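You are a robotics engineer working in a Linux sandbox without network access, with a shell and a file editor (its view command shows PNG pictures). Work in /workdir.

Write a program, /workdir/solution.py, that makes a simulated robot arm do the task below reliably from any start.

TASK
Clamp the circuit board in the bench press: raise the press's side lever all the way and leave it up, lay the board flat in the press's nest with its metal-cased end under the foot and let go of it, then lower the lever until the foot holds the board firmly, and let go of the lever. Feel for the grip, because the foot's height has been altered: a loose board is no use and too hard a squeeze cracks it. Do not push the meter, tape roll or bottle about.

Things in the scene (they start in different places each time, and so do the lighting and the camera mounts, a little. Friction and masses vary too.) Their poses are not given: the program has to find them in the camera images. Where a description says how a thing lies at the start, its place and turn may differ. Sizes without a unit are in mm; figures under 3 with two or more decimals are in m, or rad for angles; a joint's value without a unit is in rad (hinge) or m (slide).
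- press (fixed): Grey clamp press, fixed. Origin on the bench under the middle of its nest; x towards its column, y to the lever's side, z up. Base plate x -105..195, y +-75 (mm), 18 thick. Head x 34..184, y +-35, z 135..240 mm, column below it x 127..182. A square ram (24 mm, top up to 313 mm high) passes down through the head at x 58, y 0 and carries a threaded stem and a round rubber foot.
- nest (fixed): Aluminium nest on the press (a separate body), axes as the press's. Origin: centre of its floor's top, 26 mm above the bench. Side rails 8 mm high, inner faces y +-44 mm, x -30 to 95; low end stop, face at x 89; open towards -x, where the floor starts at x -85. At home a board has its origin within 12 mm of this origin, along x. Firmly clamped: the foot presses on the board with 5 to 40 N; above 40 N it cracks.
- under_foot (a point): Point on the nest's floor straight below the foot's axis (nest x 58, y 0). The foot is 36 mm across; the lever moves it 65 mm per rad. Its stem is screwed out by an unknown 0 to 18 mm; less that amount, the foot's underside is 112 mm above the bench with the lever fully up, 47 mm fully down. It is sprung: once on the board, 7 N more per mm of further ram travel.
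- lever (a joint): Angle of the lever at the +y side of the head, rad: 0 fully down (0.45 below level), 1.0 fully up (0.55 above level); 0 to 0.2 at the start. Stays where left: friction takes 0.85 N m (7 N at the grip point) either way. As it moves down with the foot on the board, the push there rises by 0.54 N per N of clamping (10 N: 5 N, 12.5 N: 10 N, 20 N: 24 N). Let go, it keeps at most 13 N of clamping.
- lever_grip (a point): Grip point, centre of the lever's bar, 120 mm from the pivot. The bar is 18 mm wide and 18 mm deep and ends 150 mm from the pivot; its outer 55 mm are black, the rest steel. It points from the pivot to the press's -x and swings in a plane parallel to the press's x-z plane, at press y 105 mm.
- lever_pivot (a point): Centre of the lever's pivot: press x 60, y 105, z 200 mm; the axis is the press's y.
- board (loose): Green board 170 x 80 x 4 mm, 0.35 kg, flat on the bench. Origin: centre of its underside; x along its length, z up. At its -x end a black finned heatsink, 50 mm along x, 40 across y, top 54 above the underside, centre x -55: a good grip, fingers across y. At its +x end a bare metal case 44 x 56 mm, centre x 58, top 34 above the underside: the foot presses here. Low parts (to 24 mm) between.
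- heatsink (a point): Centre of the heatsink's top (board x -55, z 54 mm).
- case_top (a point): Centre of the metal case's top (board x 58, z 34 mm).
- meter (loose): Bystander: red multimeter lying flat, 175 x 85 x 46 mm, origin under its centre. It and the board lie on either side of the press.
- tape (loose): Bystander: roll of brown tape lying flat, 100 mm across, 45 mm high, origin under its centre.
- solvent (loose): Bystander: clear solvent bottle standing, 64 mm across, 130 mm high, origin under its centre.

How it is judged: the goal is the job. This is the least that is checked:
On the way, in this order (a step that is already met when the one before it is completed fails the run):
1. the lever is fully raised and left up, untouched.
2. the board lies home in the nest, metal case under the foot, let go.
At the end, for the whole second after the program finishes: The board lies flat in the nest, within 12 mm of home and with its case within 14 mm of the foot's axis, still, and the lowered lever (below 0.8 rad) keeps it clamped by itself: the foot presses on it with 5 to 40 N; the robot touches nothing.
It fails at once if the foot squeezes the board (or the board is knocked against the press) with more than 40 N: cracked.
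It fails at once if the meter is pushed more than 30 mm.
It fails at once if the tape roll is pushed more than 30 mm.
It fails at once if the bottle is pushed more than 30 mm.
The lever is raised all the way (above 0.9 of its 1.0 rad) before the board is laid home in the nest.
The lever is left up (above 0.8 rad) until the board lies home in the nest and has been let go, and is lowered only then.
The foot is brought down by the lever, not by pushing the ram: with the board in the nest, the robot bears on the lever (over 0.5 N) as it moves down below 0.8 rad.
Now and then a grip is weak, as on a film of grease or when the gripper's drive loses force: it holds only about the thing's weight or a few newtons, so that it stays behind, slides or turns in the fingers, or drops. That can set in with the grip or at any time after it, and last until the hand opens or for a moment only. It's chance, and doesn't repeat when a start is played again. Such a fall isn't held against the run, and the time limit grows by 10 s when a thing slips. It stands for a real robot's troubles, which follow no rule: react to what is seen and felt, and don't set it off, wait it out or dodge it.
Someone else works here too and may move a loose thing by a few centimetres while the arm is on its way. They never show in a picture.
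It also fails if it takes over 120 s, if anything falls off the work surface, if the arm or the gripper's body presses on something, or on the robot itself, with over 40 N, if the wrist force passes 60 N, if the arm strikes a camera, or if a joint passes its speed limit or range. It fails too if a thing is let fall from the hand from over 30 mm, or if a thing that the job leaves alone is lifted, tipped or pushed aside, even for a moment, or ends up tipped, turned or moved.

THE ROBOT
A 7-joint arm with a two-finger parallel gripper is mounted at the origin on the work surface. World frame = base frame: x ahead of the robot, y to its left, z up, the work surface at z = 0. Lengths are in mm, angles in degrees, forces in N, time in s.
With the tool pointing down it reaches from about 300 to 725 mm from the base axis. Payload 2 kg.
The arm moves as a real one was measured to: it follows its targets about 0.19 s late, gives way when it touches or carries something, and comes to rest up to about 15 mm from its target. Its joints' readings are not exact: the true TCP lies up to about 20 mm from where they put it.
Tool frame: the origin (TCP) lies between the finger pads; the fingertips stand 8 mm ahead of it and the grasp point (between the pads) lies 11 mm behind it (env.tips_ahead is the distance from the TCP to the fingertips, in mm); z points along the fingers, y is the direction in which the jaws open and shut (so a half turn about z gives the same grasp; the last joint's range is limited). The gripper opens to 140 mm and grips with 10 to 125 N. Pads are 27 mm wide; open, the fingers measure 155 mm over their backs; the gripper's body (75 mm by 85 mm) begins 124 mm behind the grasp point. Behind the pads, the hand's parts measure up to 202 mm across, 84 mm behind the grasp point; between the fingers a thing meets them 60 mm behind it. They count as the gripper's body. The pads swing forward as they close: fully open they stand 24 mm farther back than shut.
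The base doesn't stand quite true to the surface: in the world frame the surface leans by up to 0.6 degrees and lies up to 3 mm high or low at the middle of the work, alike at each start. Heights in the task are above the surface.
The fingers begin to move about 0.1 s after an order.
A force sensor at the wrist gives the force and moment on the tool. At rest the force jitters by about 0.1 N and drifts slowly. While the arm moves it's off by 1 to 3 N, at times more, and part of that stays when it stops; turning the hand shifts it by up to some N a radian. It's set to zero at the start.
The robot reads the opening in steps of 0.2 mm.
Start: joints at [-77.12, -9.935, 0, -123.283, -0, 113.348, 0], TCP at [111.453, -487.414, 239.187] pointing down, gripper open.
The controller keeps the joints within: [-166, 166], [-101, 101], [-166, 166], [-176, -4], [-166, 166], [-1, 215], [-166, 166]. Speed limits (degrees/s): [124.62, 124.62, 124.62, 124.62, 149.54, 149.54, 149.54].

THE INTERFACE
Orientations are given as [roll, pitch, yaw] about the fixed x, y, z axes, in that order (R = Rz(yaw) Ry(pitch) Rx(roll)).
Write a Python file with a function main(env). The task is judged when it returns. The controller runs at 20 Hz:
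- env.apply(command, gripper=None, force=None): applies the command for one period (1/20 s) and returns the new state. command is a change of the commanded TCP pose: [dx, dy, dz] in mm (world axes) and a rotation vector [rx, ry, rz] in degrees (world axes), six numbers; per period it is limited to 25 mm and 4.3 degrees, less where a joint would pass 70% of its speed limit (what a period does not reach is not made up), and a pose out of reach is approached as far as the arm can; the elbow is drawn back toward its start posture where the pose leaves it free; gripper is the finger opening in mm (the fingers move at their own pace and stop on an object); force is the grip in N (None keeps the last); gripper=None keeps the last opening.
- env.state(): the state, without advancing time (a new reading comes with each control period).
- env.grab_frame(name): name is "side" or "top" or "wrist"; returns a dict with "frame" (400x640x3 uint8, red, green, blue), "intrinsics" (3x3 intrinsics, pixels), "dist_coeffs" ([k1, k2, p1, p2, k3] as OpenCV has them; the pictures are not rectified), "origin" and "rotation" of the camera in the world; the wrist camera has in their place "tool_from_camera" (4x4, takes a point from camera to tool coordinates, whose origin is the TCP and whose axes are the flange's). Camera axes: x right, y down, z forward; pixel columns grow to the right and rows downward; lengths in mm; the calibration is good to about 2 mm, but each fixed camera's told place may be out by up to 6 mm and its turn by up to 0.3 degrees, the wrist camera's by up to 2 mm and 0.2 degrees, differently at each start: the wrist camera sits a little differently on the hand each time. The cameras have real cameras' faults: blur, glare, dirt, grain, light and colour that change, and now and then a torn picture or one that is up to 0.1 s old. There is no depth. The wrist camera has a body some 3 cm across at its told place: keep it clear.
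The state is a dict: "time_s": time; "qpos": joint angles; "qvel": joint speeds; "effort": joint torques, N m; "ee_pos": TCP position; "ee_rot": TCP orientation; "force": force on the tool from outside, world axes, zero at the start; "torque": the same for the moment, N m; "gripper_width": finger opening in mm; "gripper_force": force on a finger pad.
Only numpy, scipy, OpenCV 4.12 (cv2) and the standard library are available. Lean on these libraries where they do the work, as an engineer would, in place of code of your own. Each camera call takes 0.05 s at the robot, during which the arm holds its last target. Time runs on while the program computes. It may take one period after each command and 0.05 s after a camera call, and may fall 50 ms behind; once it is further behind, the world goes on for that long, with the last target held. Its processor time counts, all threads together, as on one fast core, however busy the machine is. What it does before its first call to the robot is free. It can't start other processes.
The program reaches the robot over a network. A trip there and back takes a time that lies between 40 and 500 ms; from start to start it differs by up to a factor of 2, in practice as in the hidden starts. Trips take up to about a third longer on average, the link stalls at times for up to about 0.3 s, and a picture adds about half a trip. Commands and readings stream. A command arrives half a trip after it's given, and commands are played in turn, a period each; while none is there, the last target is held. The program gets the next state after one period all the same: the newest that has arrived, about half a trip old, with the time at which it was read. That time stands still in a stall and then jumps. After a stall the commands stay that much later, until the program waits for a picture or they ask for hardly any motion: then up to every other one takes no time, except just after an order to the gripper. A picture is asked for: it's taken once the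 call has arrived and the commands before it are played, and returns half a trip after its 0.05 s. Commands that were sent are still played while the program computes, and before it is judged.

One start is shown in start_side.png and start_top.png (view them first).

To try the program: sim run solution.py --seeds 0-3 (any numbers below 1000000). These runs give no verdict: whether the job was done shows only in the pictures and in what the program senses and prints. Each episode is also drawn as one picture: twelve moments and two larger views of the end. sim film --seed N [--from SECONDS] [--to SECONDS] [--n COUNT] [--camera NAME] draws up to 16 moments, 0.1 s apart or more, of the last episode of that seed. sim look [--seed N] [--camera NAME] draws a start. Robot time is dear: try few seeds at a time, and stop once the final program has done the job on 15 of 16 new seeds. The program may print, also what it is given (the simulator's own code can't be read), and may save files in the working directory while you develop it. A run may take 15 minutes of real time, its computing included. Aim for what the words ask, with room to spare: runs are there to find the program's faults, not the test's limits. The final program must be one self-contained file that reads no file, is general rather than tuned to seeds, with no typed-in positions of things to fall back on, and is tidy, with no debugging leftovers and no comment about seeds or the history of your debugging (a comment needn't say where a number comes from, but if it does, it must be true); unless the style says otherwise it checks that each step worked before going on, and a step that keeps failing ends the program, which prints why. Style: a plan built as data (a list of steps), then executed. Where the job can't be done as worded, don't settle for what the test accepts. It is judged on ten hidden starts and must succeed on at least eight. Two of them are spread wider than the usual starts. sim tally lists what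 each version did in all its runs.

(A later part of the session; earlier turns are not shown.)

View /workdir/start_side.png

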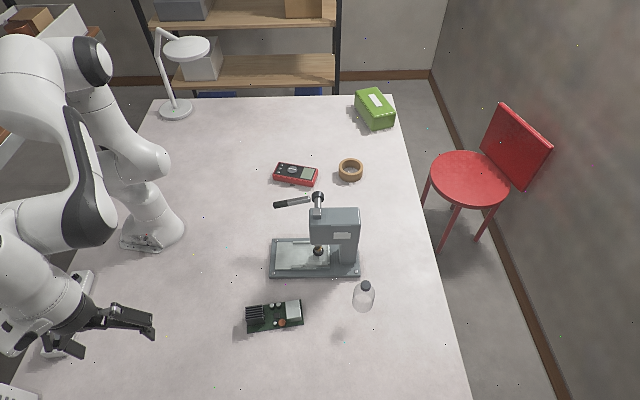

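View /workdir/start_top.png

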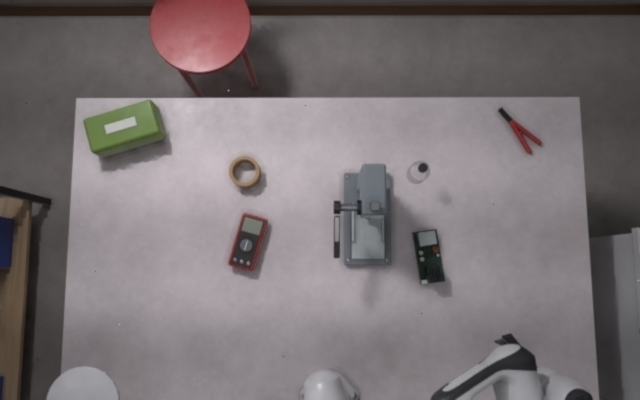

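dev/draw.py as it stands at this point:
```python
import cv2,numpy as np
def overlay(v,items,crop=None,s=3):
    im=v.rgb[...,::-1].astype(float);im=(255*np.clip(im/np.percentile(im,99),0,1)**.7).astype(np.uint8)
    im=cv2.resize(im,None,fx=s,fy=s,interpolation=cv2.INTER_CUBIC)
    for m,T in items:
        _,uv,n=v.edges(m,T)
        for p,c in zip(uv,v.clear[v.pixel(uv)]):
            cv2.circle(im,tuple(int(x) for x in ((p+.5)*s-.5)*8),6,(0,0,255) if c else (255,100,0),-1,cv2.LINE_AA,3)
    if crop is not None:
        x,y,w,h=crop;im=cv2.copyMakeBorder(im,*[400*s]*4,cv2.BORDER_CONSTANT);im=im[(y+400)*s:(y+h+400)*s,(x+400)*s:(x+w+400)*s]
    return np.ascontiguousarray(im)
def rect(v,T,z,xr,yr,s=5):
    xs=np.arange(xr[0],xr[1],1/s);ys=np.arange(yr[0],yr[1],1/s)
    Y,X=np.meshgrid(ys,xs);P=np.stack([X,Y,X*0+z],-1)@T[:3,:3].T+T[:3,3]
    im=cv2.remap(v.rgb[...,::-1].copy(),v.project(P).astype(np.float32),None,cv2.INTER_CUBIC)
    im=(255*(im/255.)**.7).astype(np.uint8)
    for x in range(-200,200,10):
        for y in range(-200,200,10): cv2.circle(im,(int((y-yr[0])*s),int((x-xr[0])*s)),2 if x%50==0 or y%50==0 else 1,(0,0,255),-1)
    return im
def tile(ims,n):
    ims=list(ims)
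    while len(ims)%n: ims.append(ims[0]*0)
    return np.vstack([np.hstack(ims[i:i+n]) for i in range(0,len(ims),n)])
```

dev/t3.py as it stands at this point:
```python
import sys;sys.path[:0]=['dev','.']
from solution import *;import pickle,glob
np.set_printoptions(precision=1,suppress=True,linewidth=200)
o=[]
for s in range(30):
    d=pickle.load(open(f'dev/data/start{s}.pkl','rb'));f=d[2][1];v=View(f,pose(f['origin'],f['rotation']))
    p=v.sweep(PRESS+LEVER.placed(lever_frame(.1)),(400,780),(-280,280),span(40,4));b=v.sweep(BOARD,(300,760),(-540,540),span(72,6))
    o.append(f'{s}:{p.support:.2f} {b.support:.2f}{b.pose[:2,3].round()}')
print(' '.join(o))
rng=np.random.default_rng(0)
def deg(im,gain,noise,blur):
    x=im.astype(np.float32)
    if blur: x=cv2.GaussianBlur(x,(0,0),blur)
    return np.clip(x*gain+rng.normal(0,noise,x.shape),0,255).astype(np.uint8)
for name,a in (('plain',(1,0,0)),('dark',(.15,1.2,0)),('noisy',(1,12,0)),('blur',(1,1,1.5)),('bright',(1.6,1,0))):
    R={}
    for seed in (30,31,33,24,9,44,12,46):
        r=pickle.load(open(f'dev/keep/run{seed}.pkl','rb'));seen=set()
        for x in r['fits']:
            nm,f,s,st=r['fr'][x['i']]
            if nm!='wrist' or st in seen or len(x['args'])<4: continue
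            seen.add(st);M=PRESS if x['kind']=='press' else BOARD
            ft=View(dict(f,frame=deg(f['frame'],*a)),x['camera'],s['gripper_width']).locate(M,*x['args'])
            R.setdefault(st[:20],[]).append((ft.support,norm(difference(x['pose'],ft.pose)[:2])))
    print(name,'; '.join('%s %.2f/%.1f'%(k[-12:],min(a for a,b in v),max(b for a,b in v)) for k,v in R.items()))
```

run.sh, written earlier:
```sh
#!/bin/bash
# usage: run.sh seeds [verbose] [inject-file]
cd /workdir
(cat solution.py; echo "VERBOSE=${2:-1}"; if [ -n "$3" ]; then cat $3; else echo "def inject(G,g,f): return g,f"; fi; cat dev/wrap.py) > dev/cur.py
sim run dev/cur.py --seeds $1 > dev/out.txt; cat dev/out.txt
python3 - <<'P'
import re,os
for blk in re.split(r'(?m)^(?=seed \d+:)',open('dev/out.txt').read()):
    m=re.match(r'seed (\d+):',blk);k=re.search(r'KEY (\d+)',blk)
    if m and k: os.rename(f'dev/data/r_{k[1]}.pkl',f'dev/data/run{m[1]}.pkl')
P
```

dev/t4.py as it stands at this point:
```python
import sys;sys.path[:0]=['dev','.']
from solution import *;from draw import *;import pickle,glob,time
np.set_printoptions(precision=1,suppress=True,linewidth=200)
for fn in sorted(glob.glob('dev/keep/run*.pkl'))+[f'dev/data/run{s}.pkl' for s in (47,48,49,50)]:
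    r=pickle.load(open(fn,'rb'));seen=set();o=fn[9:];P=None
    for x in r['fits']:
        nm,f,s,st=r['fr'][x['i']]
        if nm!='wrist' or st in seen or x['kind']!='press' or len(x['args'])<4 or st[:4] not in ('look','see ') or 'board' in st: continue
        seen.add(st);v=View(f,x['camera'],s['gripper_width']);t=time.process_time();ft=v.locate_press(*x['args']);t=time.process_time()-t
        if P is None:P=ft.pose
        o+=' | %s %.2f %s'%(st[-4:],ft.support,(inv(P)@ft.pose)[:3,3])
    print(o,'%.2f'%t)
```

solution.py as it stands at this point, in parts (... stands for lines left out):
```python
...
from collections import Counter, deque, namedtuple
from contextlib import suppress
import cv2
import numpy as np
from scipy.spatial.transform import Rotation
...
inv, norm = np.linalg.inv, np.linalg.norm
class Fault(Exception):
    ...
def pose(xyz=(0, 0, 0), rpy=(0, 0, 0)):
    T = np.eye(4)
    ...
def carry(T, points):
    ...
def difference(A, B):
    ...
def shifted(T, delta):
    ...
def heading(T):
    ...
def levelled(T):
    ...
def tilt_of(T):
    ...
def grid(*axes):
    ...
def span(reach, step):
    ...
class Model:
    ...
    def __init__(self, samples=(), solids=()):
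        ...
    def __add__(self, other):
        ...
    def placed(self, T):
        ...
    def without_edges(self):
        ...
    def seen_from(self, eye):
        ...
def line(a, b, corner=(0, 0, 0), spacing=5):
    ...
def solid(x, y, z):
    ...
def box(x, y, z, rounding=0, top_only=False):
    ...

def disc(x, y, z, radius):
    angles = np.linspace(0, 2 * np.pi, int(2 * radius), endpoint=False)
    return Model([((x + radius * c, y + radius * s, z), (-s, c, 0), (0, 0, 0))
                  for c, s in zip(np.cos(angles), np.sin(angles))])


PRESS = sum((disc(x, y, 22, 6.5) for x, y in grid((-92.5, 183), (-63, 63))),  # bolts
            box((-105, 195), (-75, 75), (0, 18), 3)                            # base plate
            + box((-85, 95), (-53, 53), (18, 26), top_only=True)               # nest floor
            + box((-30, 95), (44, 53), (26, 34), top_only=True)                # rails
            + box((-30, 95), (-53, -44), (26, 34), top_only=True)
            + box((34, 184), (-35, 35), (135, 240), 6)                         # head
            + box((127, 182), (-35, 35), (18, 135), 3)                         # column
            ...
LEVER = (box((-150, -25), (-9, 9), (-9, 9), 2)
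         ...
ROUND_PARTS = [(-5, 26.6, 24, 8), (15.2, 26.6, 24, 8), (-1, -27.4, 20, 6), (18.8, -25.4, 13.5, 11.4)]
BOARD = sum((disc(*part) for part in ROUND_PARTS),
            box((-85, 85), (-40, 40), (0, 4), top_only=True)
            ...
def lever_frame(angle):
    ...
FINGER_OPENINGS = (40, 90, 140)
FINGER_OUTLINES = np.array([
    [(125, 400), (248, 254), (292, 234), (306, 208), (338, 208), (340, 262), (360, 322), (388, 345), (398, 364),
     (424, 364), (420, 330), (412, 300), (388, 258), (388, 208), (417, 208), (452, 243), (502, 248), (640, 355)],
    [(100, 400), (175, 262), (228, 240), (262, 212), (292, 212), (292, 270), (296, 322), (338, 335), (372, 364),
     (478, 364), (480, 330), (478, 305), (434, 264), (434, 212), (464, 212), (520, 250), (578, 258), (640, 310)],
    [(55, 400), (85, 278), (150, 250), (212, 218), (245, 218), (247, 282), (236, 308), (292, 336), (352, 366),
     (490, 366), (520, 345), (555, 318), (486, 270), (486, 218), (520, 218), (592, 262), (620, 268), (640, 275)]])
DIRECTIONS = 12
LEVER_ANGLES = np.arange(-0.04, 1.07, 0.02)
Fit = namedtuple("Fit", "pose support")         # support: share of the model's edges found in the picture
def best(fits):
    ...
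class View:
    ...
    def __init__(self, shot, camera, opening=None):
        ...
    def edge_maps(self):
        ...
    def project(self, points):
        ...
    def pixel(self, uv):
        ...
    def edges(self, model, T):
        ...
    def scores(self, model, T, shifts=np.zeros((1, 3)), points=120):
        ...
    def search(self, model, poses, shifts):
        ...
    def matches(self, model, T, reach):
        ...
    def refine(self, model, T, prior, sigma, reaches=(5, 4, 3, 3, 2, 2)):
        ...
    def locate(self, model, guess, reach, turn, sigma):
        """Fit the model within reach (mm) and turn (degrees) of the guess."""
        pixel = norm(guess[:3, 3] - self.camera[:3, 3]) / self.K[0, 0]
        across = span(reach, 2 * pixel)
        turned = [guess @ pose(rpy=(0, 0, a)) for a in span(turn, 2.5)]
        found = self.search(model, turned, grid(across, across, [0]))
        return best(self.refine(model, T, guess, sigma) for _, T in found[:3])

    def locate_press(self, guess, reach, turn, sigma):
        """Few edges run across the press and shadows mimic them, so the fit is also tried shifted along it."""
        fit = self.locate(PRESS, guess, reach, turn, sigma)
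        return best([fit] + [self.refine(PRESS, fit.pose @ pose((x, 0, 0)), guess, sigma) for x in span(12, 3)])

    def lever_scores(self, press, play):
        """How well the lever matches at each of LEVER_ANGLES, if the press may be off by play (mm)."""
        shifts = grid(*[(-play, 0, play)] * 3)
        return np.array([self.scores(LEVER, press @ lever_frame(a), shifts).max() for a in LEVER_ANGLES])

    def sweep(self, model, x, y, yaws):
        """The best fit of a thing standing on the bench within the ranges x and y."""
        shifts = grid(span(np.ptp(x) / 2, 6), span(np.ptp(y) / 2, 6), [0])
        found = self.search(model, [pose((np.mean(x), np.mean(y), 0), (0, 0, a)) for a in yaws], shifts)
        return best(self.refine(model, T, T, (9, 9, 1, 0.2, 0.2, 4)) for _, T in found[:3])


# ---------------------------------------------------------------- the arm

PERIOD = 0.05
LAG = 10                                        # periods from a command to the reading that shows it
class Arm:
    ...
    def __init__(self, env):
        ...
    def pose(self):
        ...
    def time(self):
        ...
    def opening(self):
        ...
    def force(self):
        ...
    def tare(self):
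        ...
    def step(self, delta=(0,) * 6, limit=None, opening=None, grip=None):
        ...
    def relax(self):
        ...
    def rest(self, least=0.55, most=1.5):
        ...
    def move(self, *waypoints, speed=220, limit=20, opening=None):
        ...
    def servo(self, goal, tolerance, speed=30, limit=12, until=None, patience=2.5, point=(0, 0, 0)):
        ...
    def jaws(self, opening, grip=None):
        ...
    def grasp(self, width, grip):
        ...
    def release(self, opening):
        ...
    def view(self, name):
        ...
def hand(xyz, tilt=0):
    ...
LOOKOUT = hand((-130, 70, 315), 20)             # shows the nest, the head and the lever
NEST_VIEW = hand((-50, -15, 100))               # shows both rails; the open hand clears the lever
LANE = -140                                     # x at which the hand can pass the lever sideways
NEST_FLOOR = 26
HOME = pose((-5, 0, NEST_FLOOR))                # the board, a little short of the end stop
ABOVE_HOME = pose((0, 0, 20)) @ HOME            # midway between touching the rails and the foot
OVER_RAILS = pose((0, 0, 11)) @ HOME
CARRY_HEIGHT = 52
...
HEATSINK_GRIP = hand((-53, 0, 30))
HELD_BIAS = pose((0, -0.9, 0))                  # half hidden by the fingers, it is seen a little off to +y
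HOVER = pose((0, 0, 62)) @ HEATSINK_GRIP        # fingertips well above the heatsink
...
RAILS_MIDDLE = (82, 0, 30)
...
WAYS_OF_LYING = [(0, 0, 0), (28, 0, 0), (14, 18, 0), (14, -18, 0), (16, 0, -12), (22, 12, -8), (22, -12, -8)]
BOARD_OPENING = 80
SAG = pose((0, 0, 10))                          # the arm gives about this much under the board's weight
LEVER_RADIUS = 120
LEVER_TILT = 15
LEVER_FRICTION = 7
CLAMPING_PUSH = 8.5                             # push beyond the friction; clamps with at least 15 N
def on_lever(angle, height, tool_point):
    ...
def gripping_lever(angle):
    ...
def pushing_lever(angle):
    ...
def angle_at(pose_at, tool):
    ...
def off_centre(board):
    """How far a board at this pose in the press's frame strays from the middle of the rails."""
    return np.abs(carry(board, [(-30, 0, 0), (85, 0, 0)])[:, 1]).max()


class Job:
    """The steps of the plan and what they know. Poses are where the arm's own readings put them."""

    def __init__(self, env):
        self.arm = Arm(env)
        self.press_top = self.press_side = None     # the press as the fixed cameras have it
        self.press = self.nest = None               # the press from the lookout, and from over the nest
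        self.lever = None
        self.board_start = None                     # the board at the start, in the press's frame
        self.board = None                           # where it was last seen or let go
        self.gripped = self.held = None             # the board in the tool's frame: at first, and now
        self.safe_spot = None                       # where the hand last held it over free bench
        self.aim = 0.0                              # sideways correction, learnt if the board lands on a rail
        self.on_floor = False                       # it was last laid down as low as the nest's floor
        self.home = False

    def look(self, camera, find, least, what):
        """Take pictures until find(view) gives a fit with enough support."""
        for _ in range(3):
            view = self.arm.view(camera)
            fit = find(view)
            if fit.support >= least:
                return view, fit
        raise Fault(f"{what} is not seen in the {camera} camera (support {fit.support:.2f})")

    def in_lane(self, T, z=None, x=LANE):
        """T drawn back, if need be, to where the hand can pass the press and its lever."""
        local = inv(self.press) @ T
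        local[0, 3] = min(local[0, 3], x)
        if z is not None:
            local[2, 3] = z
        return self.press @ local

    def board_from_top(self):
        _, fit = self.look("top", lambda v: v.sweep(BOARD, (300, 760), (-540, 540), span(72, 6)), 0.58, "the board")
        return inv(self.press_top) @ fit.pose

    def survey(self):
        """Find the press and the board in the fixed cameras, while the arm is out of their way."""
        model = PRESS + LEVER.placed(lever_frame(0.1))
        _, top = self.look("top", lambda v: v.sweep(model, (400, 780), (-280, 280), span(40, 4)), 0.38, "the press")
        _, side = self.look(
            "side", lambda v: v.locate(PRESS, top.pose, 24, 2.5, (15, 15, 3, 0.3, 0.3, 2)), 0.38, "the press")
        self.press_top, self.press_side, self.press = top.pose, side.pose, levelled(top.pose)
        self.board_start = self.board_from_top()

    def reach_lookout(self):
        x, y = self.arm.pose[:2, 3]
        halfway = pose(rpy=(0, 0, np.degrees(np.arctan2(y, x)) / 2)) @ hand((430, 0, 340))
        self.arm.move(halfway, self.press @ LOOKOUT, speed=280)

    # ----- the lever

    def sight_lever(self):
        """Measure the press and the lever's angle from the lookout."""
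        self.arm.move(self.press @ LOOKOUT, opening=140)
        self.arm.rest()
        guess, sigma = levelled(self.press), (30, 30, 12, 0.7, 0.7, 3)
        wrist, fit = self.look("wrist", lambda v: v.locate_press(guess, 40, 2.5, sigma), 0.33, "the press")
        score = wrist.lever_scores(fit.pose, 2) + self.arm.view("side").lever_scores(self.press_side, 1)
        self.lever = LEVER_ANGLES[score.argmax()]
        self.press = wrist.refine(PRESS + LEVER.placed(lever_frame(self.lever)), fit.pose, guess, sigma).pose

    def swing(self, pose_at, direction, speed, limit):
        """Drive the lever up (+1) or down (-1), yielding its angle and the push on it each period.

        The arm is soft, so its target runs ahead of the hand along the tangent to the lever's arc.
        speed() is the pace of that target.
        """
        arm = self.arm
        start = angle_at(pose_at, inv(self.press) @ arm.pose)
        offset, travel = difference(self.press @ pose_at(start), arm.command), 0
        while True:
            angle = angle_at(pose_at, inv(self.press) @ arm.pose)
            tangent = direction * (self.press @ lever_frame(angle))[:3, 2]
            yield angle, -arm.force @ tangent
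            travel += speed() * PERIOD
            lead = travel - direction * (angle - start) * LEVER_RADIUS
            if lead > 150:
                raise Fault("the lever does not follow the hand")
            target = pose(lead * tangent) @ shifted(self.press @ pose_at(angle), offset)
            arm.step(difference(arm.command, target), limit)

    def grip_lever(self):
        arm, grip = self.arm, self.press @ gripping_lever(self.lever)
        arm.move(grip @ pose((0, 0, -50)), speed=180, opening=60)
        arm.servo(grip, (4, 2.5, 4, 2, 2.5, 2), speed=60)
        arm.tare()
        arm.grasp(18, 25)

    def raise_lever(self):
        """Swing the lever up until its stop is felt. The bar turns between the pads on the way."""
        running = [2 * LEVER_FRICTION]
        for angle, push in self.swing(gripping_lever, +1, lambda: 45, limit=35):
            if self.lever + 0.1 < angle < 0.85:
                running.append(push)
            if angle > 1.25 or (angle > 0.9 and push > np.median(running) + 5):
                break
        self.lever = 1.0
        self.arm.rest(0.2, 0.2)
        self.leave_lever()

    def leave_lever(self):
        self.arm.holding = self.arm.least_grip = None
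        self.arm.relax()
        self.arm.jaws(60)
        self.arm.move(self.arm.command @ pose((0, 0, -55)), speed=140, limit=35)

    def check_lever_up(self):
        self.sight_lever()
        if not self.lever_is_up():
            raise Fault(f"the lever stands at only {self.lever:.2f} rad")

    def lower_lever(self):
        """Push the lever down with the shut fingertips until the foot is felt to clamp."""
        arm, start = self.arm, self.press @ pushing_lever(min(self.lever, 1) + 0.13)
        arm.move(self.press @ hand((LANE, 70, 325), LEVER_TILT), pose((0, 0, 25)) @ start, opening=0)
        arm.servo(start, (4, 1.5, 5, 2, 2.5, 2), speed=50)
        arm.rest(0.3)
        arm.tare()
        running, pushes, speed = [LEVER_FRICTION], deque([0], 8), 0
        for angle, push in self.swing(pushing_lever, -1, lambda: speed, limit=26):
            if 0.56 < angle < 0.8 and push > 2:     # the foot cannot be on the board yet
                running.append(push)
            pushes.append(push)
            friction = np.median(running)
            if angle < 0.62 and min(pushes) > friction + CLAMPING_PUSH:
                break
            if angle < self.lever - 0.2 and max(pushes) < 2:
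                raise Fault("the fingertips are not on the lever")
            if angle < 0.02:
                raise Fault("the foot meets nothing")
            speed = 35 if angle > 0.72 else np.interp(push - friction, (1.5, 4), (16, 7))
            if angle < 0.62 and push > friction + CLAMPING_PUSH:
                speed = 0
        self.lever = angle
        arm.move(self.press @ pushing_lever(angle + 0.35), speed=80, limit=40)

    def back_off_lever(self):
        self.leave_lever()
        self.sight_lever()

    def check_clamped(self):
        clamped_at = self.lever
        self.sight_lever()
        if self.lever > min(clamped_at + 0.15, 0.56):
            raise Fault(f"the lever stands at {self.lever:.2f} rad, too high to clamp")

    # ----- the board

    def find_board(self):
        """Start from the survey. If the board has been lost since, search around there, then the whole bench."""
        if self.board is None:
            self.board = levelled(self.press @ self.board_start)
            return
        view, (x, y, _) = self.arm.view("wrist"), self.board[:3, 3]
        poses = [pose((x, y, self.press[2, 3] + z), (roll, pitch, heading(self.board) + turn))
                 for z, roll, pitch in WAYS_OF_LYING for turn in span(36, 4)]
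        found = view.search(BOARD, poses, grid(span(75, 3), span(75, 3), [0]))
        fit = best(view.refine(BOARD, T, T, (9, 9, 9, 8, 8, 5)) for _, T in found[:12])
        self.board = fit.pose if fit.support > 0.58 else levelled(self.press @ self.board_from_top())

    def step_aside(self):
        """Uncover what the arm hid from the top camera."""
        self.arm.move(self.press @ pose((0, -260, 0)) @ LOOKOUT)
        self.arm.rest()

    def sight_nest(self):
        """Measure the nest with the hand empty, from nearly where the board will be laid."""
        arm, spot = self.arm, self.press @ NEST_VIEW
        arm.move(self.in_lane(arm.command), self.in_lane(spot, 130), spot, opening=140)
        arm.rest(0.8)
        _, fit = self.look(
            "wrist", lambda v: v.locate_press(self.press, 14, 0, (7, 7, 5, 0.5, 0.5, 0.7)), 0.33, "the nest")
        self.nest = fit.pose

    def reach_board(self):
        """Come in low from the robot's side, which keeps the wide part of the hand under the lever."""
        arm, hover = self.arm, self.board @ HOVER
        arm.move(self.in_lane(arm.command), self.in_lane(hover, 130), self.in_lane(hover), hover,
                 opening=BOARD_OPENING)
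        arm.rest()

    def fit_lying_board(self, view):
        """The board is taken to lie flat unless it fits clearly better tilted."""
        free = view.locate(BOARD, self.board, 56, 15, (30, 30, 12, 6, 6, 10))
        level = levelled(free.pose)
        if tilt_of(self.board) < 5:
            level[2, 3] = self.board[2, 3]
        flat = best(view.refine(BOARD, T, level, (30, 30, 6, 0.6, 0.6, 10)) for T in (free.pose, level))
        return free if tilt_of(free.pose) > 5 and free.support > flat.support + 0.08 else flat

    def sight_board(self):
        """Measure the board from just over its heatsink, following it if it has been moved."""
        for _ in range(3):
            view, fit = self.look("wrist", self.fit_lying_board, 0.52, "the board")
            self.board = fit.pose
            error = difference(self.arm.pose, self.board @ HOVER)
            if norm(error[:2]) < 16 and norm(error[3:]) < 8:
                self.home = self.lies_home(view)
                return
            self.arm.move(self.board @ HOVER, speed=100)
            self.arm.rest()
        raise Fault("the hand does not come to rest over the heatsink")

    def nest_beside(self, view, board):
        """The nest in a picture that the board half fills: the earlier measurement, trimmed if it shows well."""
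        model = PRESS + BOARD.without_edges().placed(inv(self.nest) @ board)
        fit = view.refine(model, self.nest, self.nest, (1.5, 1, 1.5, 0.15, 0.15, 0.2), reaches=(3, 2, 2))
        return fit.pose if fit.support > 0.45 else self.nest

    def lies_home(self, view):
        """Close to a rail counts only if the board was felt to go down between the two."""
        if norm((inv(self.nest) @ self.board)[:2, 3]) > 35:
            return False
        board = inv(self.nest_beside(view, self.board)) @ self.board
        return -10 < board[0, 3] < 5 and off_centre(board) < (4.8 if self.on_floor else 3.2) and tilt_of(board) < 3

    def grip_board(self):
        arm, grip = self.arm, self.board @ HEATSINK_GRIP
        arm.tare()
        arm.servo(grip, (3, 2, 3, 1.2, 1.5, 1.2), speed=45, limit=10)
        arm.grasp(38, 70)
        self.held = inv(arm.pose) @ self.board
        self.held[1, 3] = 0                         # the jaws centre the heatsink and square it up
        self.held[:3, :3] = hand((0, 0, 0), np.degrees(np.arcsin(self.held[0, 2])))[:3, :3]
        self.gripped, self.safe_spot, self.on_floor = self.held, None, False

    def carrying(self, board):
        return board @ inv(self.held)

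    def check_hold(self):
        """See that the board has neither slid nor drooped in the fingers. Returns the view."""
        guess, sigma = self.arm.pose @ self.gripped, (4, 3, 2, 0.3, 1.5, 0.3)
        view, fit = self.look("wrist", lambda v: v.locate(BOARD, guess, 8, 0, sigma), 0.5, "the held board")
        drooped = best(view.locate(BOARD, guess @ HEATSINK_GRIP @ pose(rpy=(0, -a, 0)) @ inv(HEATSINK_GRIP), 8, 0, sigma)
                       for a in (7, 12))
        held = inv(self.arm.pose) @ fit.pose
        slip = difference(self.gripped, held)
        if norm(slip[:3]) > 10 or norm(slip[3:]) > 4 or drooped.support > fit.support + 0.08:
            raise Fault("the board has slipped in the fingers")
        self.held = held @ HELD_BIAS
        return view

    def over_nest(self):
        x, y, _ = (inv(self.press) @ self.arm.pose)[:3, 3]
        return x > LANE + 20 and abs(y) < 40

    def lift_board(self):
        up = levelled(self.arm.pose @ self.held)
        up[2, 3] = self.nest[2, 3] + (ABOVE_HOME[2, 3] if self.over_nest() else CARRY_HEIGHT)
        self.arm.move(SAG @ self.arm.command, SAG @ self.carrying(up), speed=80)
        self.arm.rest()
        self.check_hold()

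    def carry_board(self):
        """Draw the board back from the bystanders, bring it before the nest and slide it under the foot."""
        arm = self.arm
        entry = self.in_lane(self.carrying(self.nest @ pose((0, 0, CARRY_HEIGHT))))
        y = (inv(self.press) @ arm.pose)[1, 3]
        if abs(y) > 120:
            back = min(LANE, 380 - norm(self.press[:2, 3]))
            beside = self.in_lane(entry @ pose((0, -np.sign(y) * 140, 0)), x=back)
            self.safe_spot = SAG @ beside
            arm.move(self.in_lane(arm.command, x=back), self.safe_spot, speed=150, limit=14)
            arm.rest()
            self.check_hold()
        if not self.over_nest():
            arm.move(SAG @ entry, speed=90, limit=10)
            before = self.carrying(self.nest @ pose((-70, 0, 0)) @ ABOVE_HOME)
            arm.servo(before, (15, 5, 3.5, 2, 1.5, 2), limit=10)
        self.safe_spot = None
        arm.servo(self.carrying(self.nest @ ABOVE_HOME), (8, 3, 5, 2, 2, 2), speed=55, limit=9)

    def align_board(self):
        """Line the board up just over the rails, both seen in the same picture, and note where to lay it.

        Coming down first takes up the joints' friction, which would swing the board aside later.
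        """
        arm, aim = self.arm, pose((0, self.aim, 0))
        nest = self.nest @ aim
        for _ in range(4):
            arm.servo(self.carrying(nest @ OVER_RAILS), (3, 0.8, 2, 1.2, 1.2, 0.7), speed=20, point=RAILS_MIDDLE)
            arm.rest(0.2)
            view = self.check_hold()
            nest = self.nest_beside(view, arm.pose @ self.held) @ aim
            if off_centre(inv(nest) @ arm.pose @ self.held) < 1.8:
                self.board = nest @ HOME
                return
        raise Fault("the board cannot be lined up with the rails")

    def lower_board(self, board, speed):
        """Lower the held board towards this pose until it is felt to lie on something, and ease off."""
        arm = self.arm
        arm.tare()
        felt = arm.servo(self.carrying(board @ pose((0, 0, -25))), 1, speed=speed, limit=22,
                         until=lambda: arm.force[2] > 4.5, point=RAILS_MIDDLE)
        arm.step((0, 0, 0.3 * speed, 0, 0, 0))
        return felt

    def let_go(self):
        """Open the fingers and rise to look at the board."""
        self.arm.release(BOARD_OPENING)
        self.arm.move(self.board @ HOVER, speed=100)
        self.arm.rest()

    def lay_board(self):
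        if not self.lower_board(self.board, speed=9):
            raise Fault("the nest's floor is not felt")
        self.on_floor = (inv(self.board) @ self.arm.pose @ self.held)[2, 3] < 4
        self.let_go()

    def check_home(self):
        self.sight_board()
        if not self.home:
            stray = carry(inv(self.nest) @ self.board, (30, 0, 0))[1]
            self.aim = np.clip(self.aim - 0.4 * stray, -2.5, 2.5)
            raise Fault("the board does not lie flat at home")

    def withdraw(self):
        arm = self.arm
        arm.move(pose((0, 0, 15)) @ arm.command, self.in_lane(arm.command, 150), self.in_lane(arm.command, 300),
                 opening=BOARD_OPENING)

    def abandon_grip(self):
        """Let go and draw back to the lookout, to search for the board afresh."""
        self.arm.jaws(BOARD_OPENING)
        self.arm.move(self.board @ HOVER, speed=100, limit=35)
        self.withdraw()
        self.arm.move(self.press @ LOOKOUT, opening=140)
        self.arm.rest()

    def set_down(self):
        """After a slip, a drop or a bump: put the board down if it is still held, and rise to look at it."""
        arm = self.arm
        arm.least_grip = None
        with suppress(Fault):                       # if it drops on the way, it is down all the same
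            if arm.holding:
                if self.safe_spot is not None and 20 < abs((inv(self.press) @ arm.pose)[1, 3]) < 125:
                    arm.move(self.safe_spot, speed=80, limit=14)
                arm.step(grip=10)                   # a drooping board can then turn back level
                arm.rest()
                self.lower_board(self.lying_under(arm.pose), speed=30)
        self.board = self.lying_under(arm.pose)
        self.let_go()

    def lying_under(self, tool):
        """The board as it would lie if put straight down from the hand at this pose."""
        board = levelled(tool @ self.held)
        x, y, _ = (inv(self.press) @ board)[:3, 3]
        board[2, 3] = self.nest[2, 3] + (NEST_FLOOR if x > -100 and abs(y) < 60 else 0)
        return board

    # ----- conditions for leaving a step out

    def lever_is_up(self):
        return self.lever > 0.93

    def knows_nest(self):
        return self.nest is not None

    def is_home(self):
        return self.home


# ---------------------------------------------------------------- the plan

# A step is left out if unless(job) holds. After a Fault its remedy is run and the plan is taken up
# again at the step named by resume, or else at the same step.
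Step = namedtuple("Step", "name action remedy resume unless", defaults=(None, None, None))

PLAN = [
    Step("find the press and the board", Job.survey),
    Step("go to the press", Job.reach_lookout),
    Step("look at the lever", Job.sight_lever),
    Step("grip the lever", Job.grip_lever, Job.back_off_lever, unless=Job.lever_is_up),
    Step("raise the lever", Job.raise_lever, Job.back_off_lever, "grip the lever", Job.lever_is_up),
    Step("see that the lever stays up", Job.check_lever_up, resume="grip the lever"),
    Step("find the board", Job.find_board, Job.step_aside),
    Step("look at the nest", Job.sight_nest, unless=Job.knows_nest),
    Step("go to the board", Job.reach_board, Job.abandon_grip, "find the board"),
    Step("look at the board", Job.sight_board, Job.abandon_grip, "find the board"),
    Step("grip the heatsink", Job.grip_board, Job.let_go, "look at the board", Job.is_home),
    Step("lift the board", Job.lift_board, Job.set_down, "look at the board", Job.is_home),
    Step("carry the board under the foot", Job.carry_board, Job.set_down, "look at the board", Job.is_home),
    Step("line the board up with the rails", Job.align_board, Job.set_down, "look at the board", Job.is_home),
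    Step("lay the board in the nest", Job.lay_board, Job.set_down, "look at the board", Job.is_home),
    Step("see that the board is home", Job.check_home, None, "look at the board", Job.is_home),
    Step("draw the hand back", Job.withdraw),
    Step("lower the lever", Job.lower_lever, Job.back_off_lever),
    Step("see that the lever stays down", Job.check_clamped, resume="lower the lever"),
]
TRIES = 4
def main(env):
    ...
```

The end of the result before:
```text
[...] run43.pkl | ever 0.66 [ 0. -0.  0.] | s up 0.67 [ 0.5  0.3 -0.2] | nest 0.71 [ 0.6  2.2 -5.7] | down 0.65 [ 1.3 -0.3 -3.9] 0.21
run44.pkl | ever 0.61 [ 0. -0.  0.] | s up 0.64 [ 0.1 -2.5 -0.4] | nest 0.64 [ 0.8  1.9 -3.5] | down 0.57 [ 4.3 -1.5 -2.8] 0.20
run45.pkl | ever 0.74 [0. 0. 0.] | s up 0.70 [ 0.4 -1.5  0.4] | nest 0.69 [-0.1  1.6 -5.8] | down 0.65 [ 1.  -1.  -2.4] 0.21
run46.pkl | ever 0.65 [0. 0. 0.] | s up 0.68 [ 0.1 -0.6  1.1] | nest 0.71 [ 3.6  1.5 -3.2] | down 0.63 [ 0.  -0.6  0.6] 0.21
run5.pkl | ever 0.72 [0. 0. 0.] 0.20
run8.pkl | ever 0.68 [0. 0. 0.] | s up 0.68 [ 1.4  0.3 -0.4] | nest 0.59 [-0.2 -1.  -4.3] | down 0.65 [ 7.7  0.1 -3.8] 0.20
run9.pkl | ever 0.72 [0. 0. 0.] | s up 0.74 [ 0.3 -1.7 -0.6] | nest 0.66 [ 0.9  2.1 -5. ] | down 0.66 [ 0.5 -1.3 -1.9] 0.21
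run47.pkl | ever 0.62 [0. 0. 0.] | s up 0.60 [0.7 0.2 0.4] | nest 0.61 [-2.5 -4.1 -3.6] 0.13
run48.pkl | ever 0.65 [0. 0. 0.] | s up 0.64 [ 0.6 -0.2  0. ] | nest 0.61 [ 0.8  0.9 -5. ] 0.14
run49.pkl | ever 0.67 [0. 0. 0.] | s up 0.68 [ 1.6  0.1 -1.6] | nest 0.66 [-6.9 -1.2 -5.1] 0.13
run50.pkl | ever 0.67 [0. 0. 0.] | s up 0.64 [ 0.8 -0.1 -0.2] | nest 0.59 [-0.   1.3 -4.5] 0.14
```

```bash
cd /workdir; cat > dev/t5.py <<'E'
import sys;sys.path[:0]=['dev','.']
from solution import *;from draw import *;import pickle,glob
np.set_printoptions(precision=2,suppress=True,linewidth=200)
ims=[]
for fn in ('dev/keep/run46.pkl','dev/data/run49.pkl','dev/keep/run31.pkl','dev/keep/run41.pkl'):
    r=pickle.load(open(fn,'rb'))
    x=[x for x in r['fits'] if r['fr'][x['i']][3].endswith('at the nest')][0];f,s=r['fr'][x['i']][1:3]
    v=View(f,x['camera'],s['gripper_width']);ft=v.locate_press(*x['args']);g=x['args'][0]
    print(fn,[ ('%.1f %.2f'%((inv(g)@q.pose)[0,3],q.support)) for d in span(12,3) for q in [v.refine(PRESS,ft.pose@pose((d,0,0)),g,x['args'][3])]])
    ims.append(overlay(v,[(PRESS,ft.pose)],(250,130,250,200),4))
cv2.imwrite('c.png',tile(ims,2))
E
python3 dev/t5.py
```

View /workdir/c.png

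```text
dev/keep/run46.pkl ['-3.5 0.68', '-3.5 0.68', '0.3 0.71', '0.3 0.71', '3.8 0.71', '3.8 0.71', '3.9 0.70', '16.4 0.59', '16.5 0.59']
dev/data/run49.pkl ['-22.4 0.57', '-14.3 0.59', '-14.3 0.59', '-14.3 0.59', '-9.0 0.66', '-4.6 0.65', '-2.1 0.65', '-1.9 0.64', '2.9 0.53']
dev/keep/run31.pkl ['-14.5 0.37', '-11.2 0.33', '-5.7 0.43', '-5.7 0.43', '-1.7 0.45', '-1.7 0.45', '3.1 0.38', '3.3 0.38', '14.1 0.40']
dev/keep/run41.pkl ['-10.7 0.54', '-6.3 0.61', '-6.3 0.61', '-0.7 0.60', '-0.7 0.59', '0.7 0.62', '4.7 0.49', '13.7 0.53', '13.7 0.53']
```

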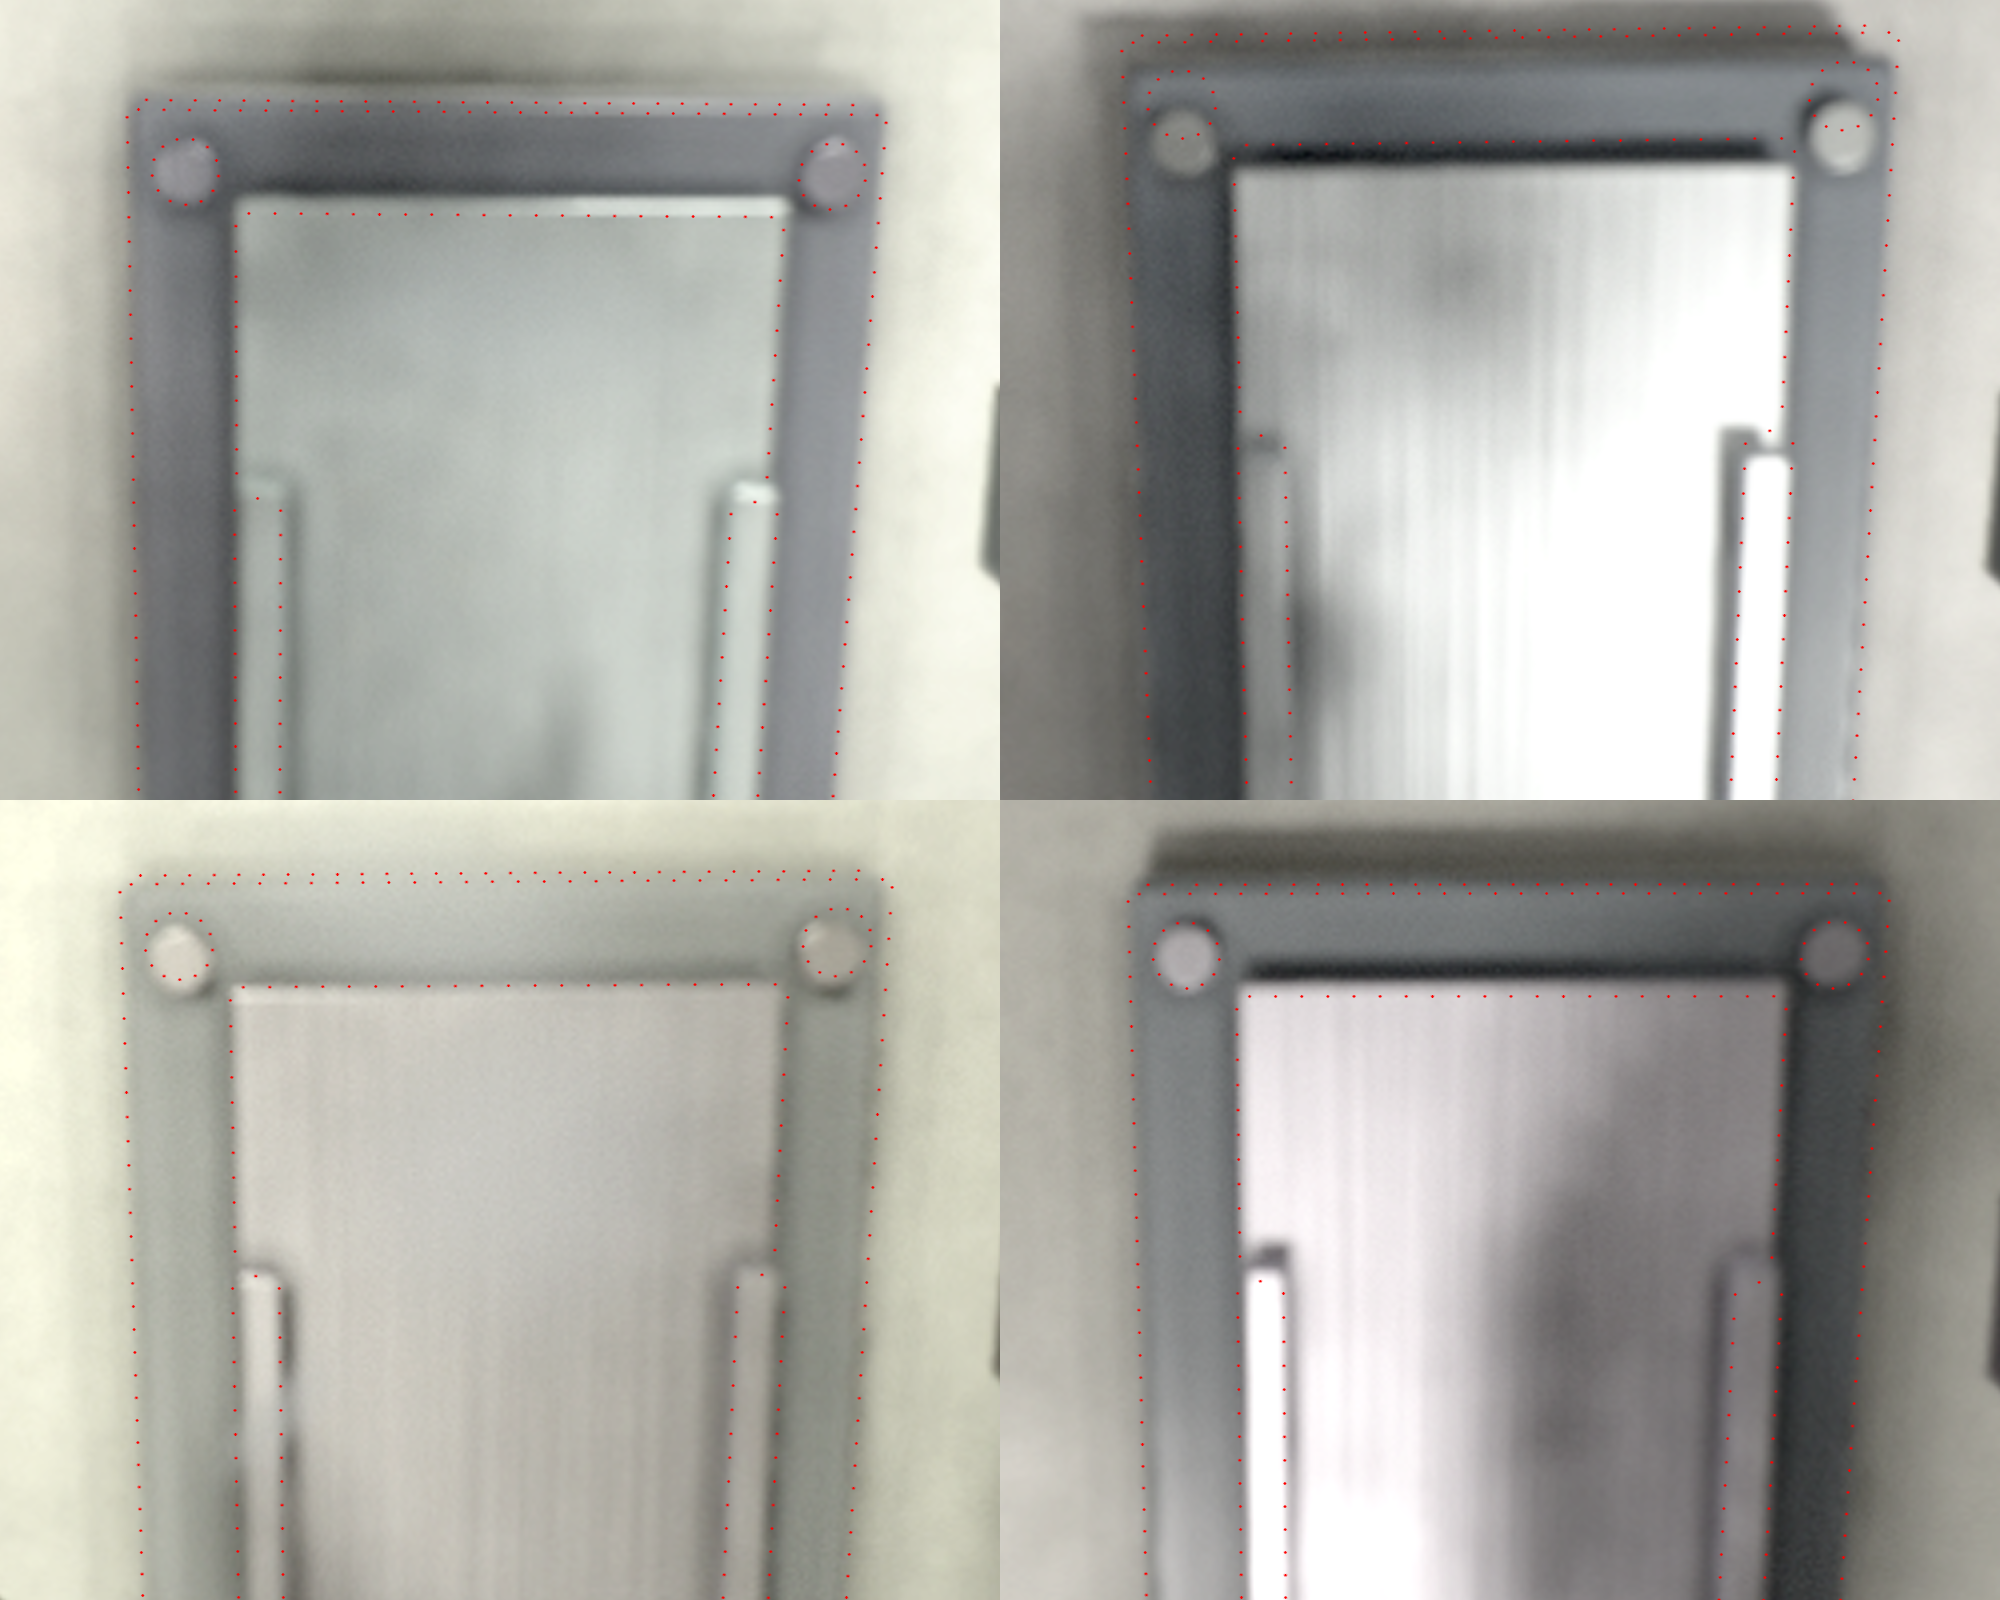

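```bash
cd /workdir; python3 - <<'E'
exec(open('dev/ed.py').read())
between("    def locate_press(","    def lever_scores",'''    def locate_press(self, guess, reach, turn, sigma):
        """Locate the empty press.

        Few edges run across it and shadows mimic them, so the fit is also tried shifted along it,
        preferring one in which the nest's floor is brighter than the plate before it.
        """
        def merit(fit):
            plate, floor = (self.rgb[self.pixel(self.project(carry(fit.pose, grid([x], span(45, 5), [26]))))].mean()
                            for x in (-87, -83))
            return fit.support + 0.4 * (floor - plate) / (floor + plate + 1)

        first = self.locate(PRESS, guess, reach, turn, sigma)
        return max((self.refine(PRESS, first.pose @ pose((x, 0, 0)), guess, sigma) for x in span(12, 3)), key=merit)

''')
rep('''        wrist, fit = self.look("wrist", lambda v: v.locate_press(guess, 40, 2.5, sigma), 0.33, "the press")
        score = wrist.lever_scores(fit.pose, 2) + self.arm.view("side").lever_scores(self.press_side, 1)
        self.lever = LEVER_ANGLES[score.argmax()]
        self.press = wrist.refine(PRESS + LEVER.placed(lever_frame(self.lever)), fit.pose, guess, sigma).pose
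''','''        if self.home:                               # the board covers the nest: keep the earlier measurement
            self.lever = self.lever_angle(self.arm.view("wrist"), self.press)
            return
        wrist, fit = self.look("wrist", lambda v: v.locate_press(guess, 40, 2.5, sigma), 0.33, "the press")
        self.lever = self.lever_angle(wrist, fit.pose)
        self.press = wrist.refine(PRESS + LEVER.placed(lever_frame(self.lever)), fit.pose, guess, sigma).pose
''')
rep('''        guess, sigma = levelled(self.press), (30, 30, 12, 0.7, 0.7, 3)
        if self.home:''','''        if self.home:''')
rep('''            return
        wrist, fit''','''            return
        guess, sigma = levelled(self.press), (30, 30, 12, 0.7, 0.7, 3)
        wrist, fit''')
rep("    def sight_lever(self):",'''    def lever_angle(self, wrist, press):
        score = wrist.lever_scores(press, 2) + self.arm.view("side").lever_scores(self.press_side, 1)
        return LEVER_ANGLES[score.argmax()]

    def sight_lever(self):''')
save()
E
cat > dev/cal3.py <<'E'
import sys;sys.path[:0]=['dev','.']
import solution as S
from solution import *;import pickle,glob
np.set_printoptions(precision=2,suppress=True,linewidth=200)
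full=S.PRESS;p=full.samples[:,0];S.PRESS=Model(full.samples[~(((abs(p[:,2]-22)<.01)&(abs(p[:,1])>55)&(abs(p[:,1])<71))|(p[:,0]<-104))],full.solids)
R={'nest':[],'ever':[]}
for fn in sorted(glob.glob('dev/keep/run*.pkl'))+[f'dev/data/run{s}.pkl' for s in (47,48,49,50)]:
    r=pickle.load(open(fn,'rb'))
    for k in R:
        x=[x for x in r['fits'] if r['fr'][x['i']][3].startswith('look') and r['fr'][x['i']][3].endswith(k)]
        if not x: continue
        x=x[0];f,s=r['fr'][x['i']][1:3];v=View(f,x['camera'],s['gripper_width']);T=v.locate_press(*x['args']).pose
        for sg in(1,-1):
            q=v.locate(sum([disc(-91,63*sg,22,6.5)]*4,Model()),T,4,0,(5,5,.01,.01,.01,.01))
            if q.support>.55: R[k].append((inv(T)@q.pose)[:2,3]*(1,sg))
for k in R: print(k,len(R[k]),np.median(R[k],0),np.std(R[k],0))
E
python3 dev/cal3.py
```

```text
nest 31 [0.81 0.1 ] [0.7 0.7]
ever 29 [0.89 0.24] [1.03 0.56]
```

```bash
cd /workdir; sed -i 's/grid((-92.5, 183), (-63, 63))),  # bolts/grid((-90, 180), (-63, 63))),    # bolts/' solution.py; python3 dev/t4.py | cut -d'|' -f1-4; python3 dev/t3.py | tail -5 | cut -c1-100
cat > dev/inj.py <<'E'
_I={'n':None}
_st=Arm.step
def _step(self,*a,**k):
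    lg=self.least_grip
    if _I['n'] is not None and _I['n']<9999: self.least_grip=None
    return _st(self,*a,**k)
Arm.step=_step
def inject(G,g,f):
    j=G['job']
    if _I['n'] is None and 'carry' in G['step']:
        x,y,z=(inv(j.press)@j.arm.command)[:3,3]
        if abs(y)<125: _I['n']=0;print('   INJECT %.1f'%j.arm.time,round(x),round(y),round(z))
    if _I['n'] is not None and _I['n']<9999:
        _I['n']+=1
        if g is not None and g>20: _I['n']=9999;return g,f
        if _I['n']<=7: return 39.8,10
        if _I['n']==8: return 0,70
    return g,f
E
f(){ grep -v '^ *\(top\|side\) \|wrist press\|final press' | sed -n '1,2p;/INJECT/,$p'; }
dev/run.sh 22 1 dev/inj.py | f;  dev/run.sh 3 1 dev/inj.py | f
```

```text
run12.pkl | ever 0.64 [-0. -0.  0.] | s up 0.60 [ 1.2  0.1 -1.2] | nest 0.64 [-1.6 -3.  -1.9] 
run13.pkl | ever 0.68 [ 0. -0.  0.] | s up 0.72 [-0.3  0.2  2.6] 0.22
run24.pkl | ever 0.73 [0. 0. 0.] | s up 0.69 [1.  0.4 0.7] | nest 0.66 [-2.1 -1.6 -1.5] 
run30.pkl | ever 0.63 [0. 0. 0.] | s up 0.65 [ 0.8 -0.6 -0.3] | nest 0.65 [ 0.2  0.4 -5.5] 
run31.pkl | ever 0.58 [0. 0. 0.] | s up 0.53 [ 1.4  0.5 -0.6] | nest 0.46 [-1.4 -1.8  0.5] 
run32.pkl | ever 0.72 [0. 0. 0.] | s up 0.65 [ 0.2 -0.3  1. ] | nest 0.76 [-2.  -1.9 -4.7] 
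run33.pkl | ever 0.69 [ 0. -0.  0.] | s up 0.60 [ 0.8 -0.1  0.2] | nest 0.63 [-1.2 -2.  -5.3] 
run40.pkl | ever 0.69 [0. 0. 0.] | s up 0.70 [ 1.5 -0.  -1.5] | nest 0.69 [-2.1 -3.  -6.1] 
run41.pkl | ever 0.64 [ 0. -0.  0.] | s up 0.60 [ 0.7 -0.3  0.4] | nest 0.65 [-0.1 -3.1 -5.9] 
run42.pkl | ever 0.48 [ 0.  0. -0.] | s up 0.47 [ 0.7 -0.3 -0.9] | nest 0.62 [ 0.8 -0.2 -7.5] 
run43.pkl | ever 0.64 [0. 0. 0.] | s up 0.65 [ 0.5  0.3 -0.3] | nest 0.72 [ 0.4  2.2 -5.7] 
run44.pkl | ever 0.62 [ 0.  0. -0.] | s up 0.65 [ 0.1 -2.6 -0.2] | nest 0.69 [ 0.9  1.9 -3.5] 
run45.pkl | ever 0.72 [-0.  0. -0.] | s up 0.69 [ 0.3 -1.5  1.1] | nest 0.73 [-0.3  1.6 -5.1] 
run46.pkl | ever 0.67 [0. 0. 0.] | s up 0.69 [-0.  -0.5  1.5] | nest 0.75 [ 0.2  1.5 -3.1] 
run5.pkl | ever 0.71 [0. 0. 0.] 0.23
run8.pkl | ever 0.68 [ 0.  0. -0.] | s up 0.68 [1.2 0.4 0.3] | nest 0.62 [-0.4 -0.9 -3.8] 
run9.pkl | ever 0.69 [-0.  0.  0.] | s up 0.73 [ 0.6 -1.7 -1.1] | nest 0.70 [ 0.9  2.2 -5.5] 
run47.pkl | ever 0.63 [-0.  0.  0.] | s up 0.61 [0.9 0.2 1. ] | nest 0.66 [-2.2 -4.  -3. ] 0.15
run48.pkl | ever 0.66 [0. 0. 0.] | s up 0.65 [ 0.4 -0.2  0.1] | nest 0.64 [ 0.6  0.8 -4.6] 0.16
run49.pkl | ever 0.68 [0. 0. 0.] | s up 0.68 [ 1.7  0.2 -1.1] | nest 0.69 [-2.  -0.9 -3.7] 0.15
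run50.pkl | ever 0.68 [0. 0. 0.] | s up 0.65 [ 0.7 -0.1 -0.1] | nest 0.61 [-0.2  1.3 -4.4] 0.15
plain at the lever 0.58/2.2;  the lever s 0.53/13.1;  at the nest 0.46/5.2; ft the board 0.74/0.4; e
dark at the lever 0.52/2.3;  the lever s 0.43/15.7;  at the nest 0.41/5.2; ft the board 0.69/0.3; e 
noisy at the lever 0.48/2.4;  the lever s 0.42/15.2;  at the nest 0.37/5.0; ft the board 0.72/0.3; e
blur at the lever 0.47/2.2;  the lever s 0.44/6.2;  at the nest 0.38/5.2; ft the board 0.75/0.4; e b
bright at the lever 0.49/2.8;  the lever s 0.40/13.1;  at the nest 0.46/5.3; ft the board 0.78/0.6; 
seed 22: ran (77.18 s, 4.25 s of it while the program computed)
  peaks (forces smoothed over 0.04 s; joint_speed as a share of its limit): {'wrist_N': 23.45, 'joint_speed': 0.42}
       INJECT 36.2 -140 -124 91
    37.5 carry the board under the foot 
    38 s: could not carry the board under the foot: the hand met 11 N unexpectedly.
    40.6 remedy 
           wrist board 0.84 [-22.7   5.2  -3.6   0.   -0.   -1. ]
           final board 0.84 [-22.8   5.2  -3.4  -0.    0.   -1. ]
           wrist board 0.87 [ 0.2  0.8  1.3  2.2 -1.9  0.7]
           final board 0.82 [ 0.1  0.3  0.1 -0.  -0.1 -0.1]
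    42.8 look at the board 
    46.7 grip the heatsink 
           wrist board 0.81 [ 0.7  0.7  0.5 -0.   0.1  0. ]
           wrist board 0.32 [2.9 1.2 0.5 0.  0.2 0. ]
           wrist board 0.28 [ 4.3  0.7 -0.4 -0.   0.2 -0. ]
    48.8 lift the board 
    53.6 carry the board under the foot 
           wrist board 0.83 [ 1.5  0.6  0.1 -0.   0.   0. ]
           wrist board 0.45 [ 6.3  2.4  0.1 -0.   0.4  0. ]
           wrist board 0.34 [ 5.   0.7 -0.6 -0.   0.4  0. ]
    55.1 line the board up with the rails 
    60.5 lay the board in the nest 
           wrist board 0.80 [ 3.3 -1.5 -2.7 -0.2  0.1 -0. ]
           final board 0.78 [ 3.2 -1.4 -2.7  0.7  0.4  0.1]
    60.9 see that the board is home 
    62.7 draw the hand back 
    72.7 lower the lever lever 0.40
    75.7 see that the lever stays down lever 0.40
    The board is clamped, after 76 s.
    KEY 358641
seed 22 drawn, picture: /workdir/pics/film_64_22.png
1 run
seed 3: ran (80.37 s, 4.0 s of it while the program computed)
  peaks (forces smoothed over 0.04 s; joint_speed as a share of its limit): {'wrist_N': 28.18, 'joint_speed': 0.46}; upsets: ['board was moved 25 mm at 9.8 s']
       INJECT 40.5 -155 125 89
    42.0 carry the board under the foot 
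    42 s: could not carry the board under the foot: the hand met 11 N unexpectedly.
    44.8 remedy 
           wrist board 0.89 [-12.1   9.7  -0.2  -0.4  -0.9   7.6]
           final board 0.89 [-12.3   9.7  -0.3  -0.   -0.1   7.8]
    45.3 look at the board 
    48.8 grip the heatsink 
           wrist board 0.84 [ 0.1  0.7  0.4  0.  -0.1  0. ]
           wrist board 0.36 [ 2.1  1.4  0.3 -0.   0.1  0. ]
           wrist board 0.30 [ 3.2  1.6 -0.3 -0.1  0.3  0. ]
    51.1 lift the board 
    55.6 carry the board under the foot 
           wrist board 0.79 [ 0.1  0.7 -0.4 -0.  -0.1  0. ]
           wrist board 0.51 [2.3 1.3 0.6 0.  0.1 0. ]
           wrist board 0.35 [ 3.3  1.4 -0.2 -0.   0.3  0. ]
    57.3 line the board up with the rails 
    62.5 lay the board in the nest 
           wrist board 0.83 [ 4.5 -0.5 -1.8  0.6 -0.9  0.4]
           final board 0.82 [ 4.1 -0.6 -1.5  0.4  0.3  0.4]
    63.0 see that the board is home 
    64.8 draw the hand back 
    76.0 lower the lever lever 0.27
    78.8 see that the lever stays down lever 0.30
    The board is clamped, after 79 s.
    KEY 378631
seed 3 drawn, picture: /workdir/pics/film_65_3.png
1 run
```

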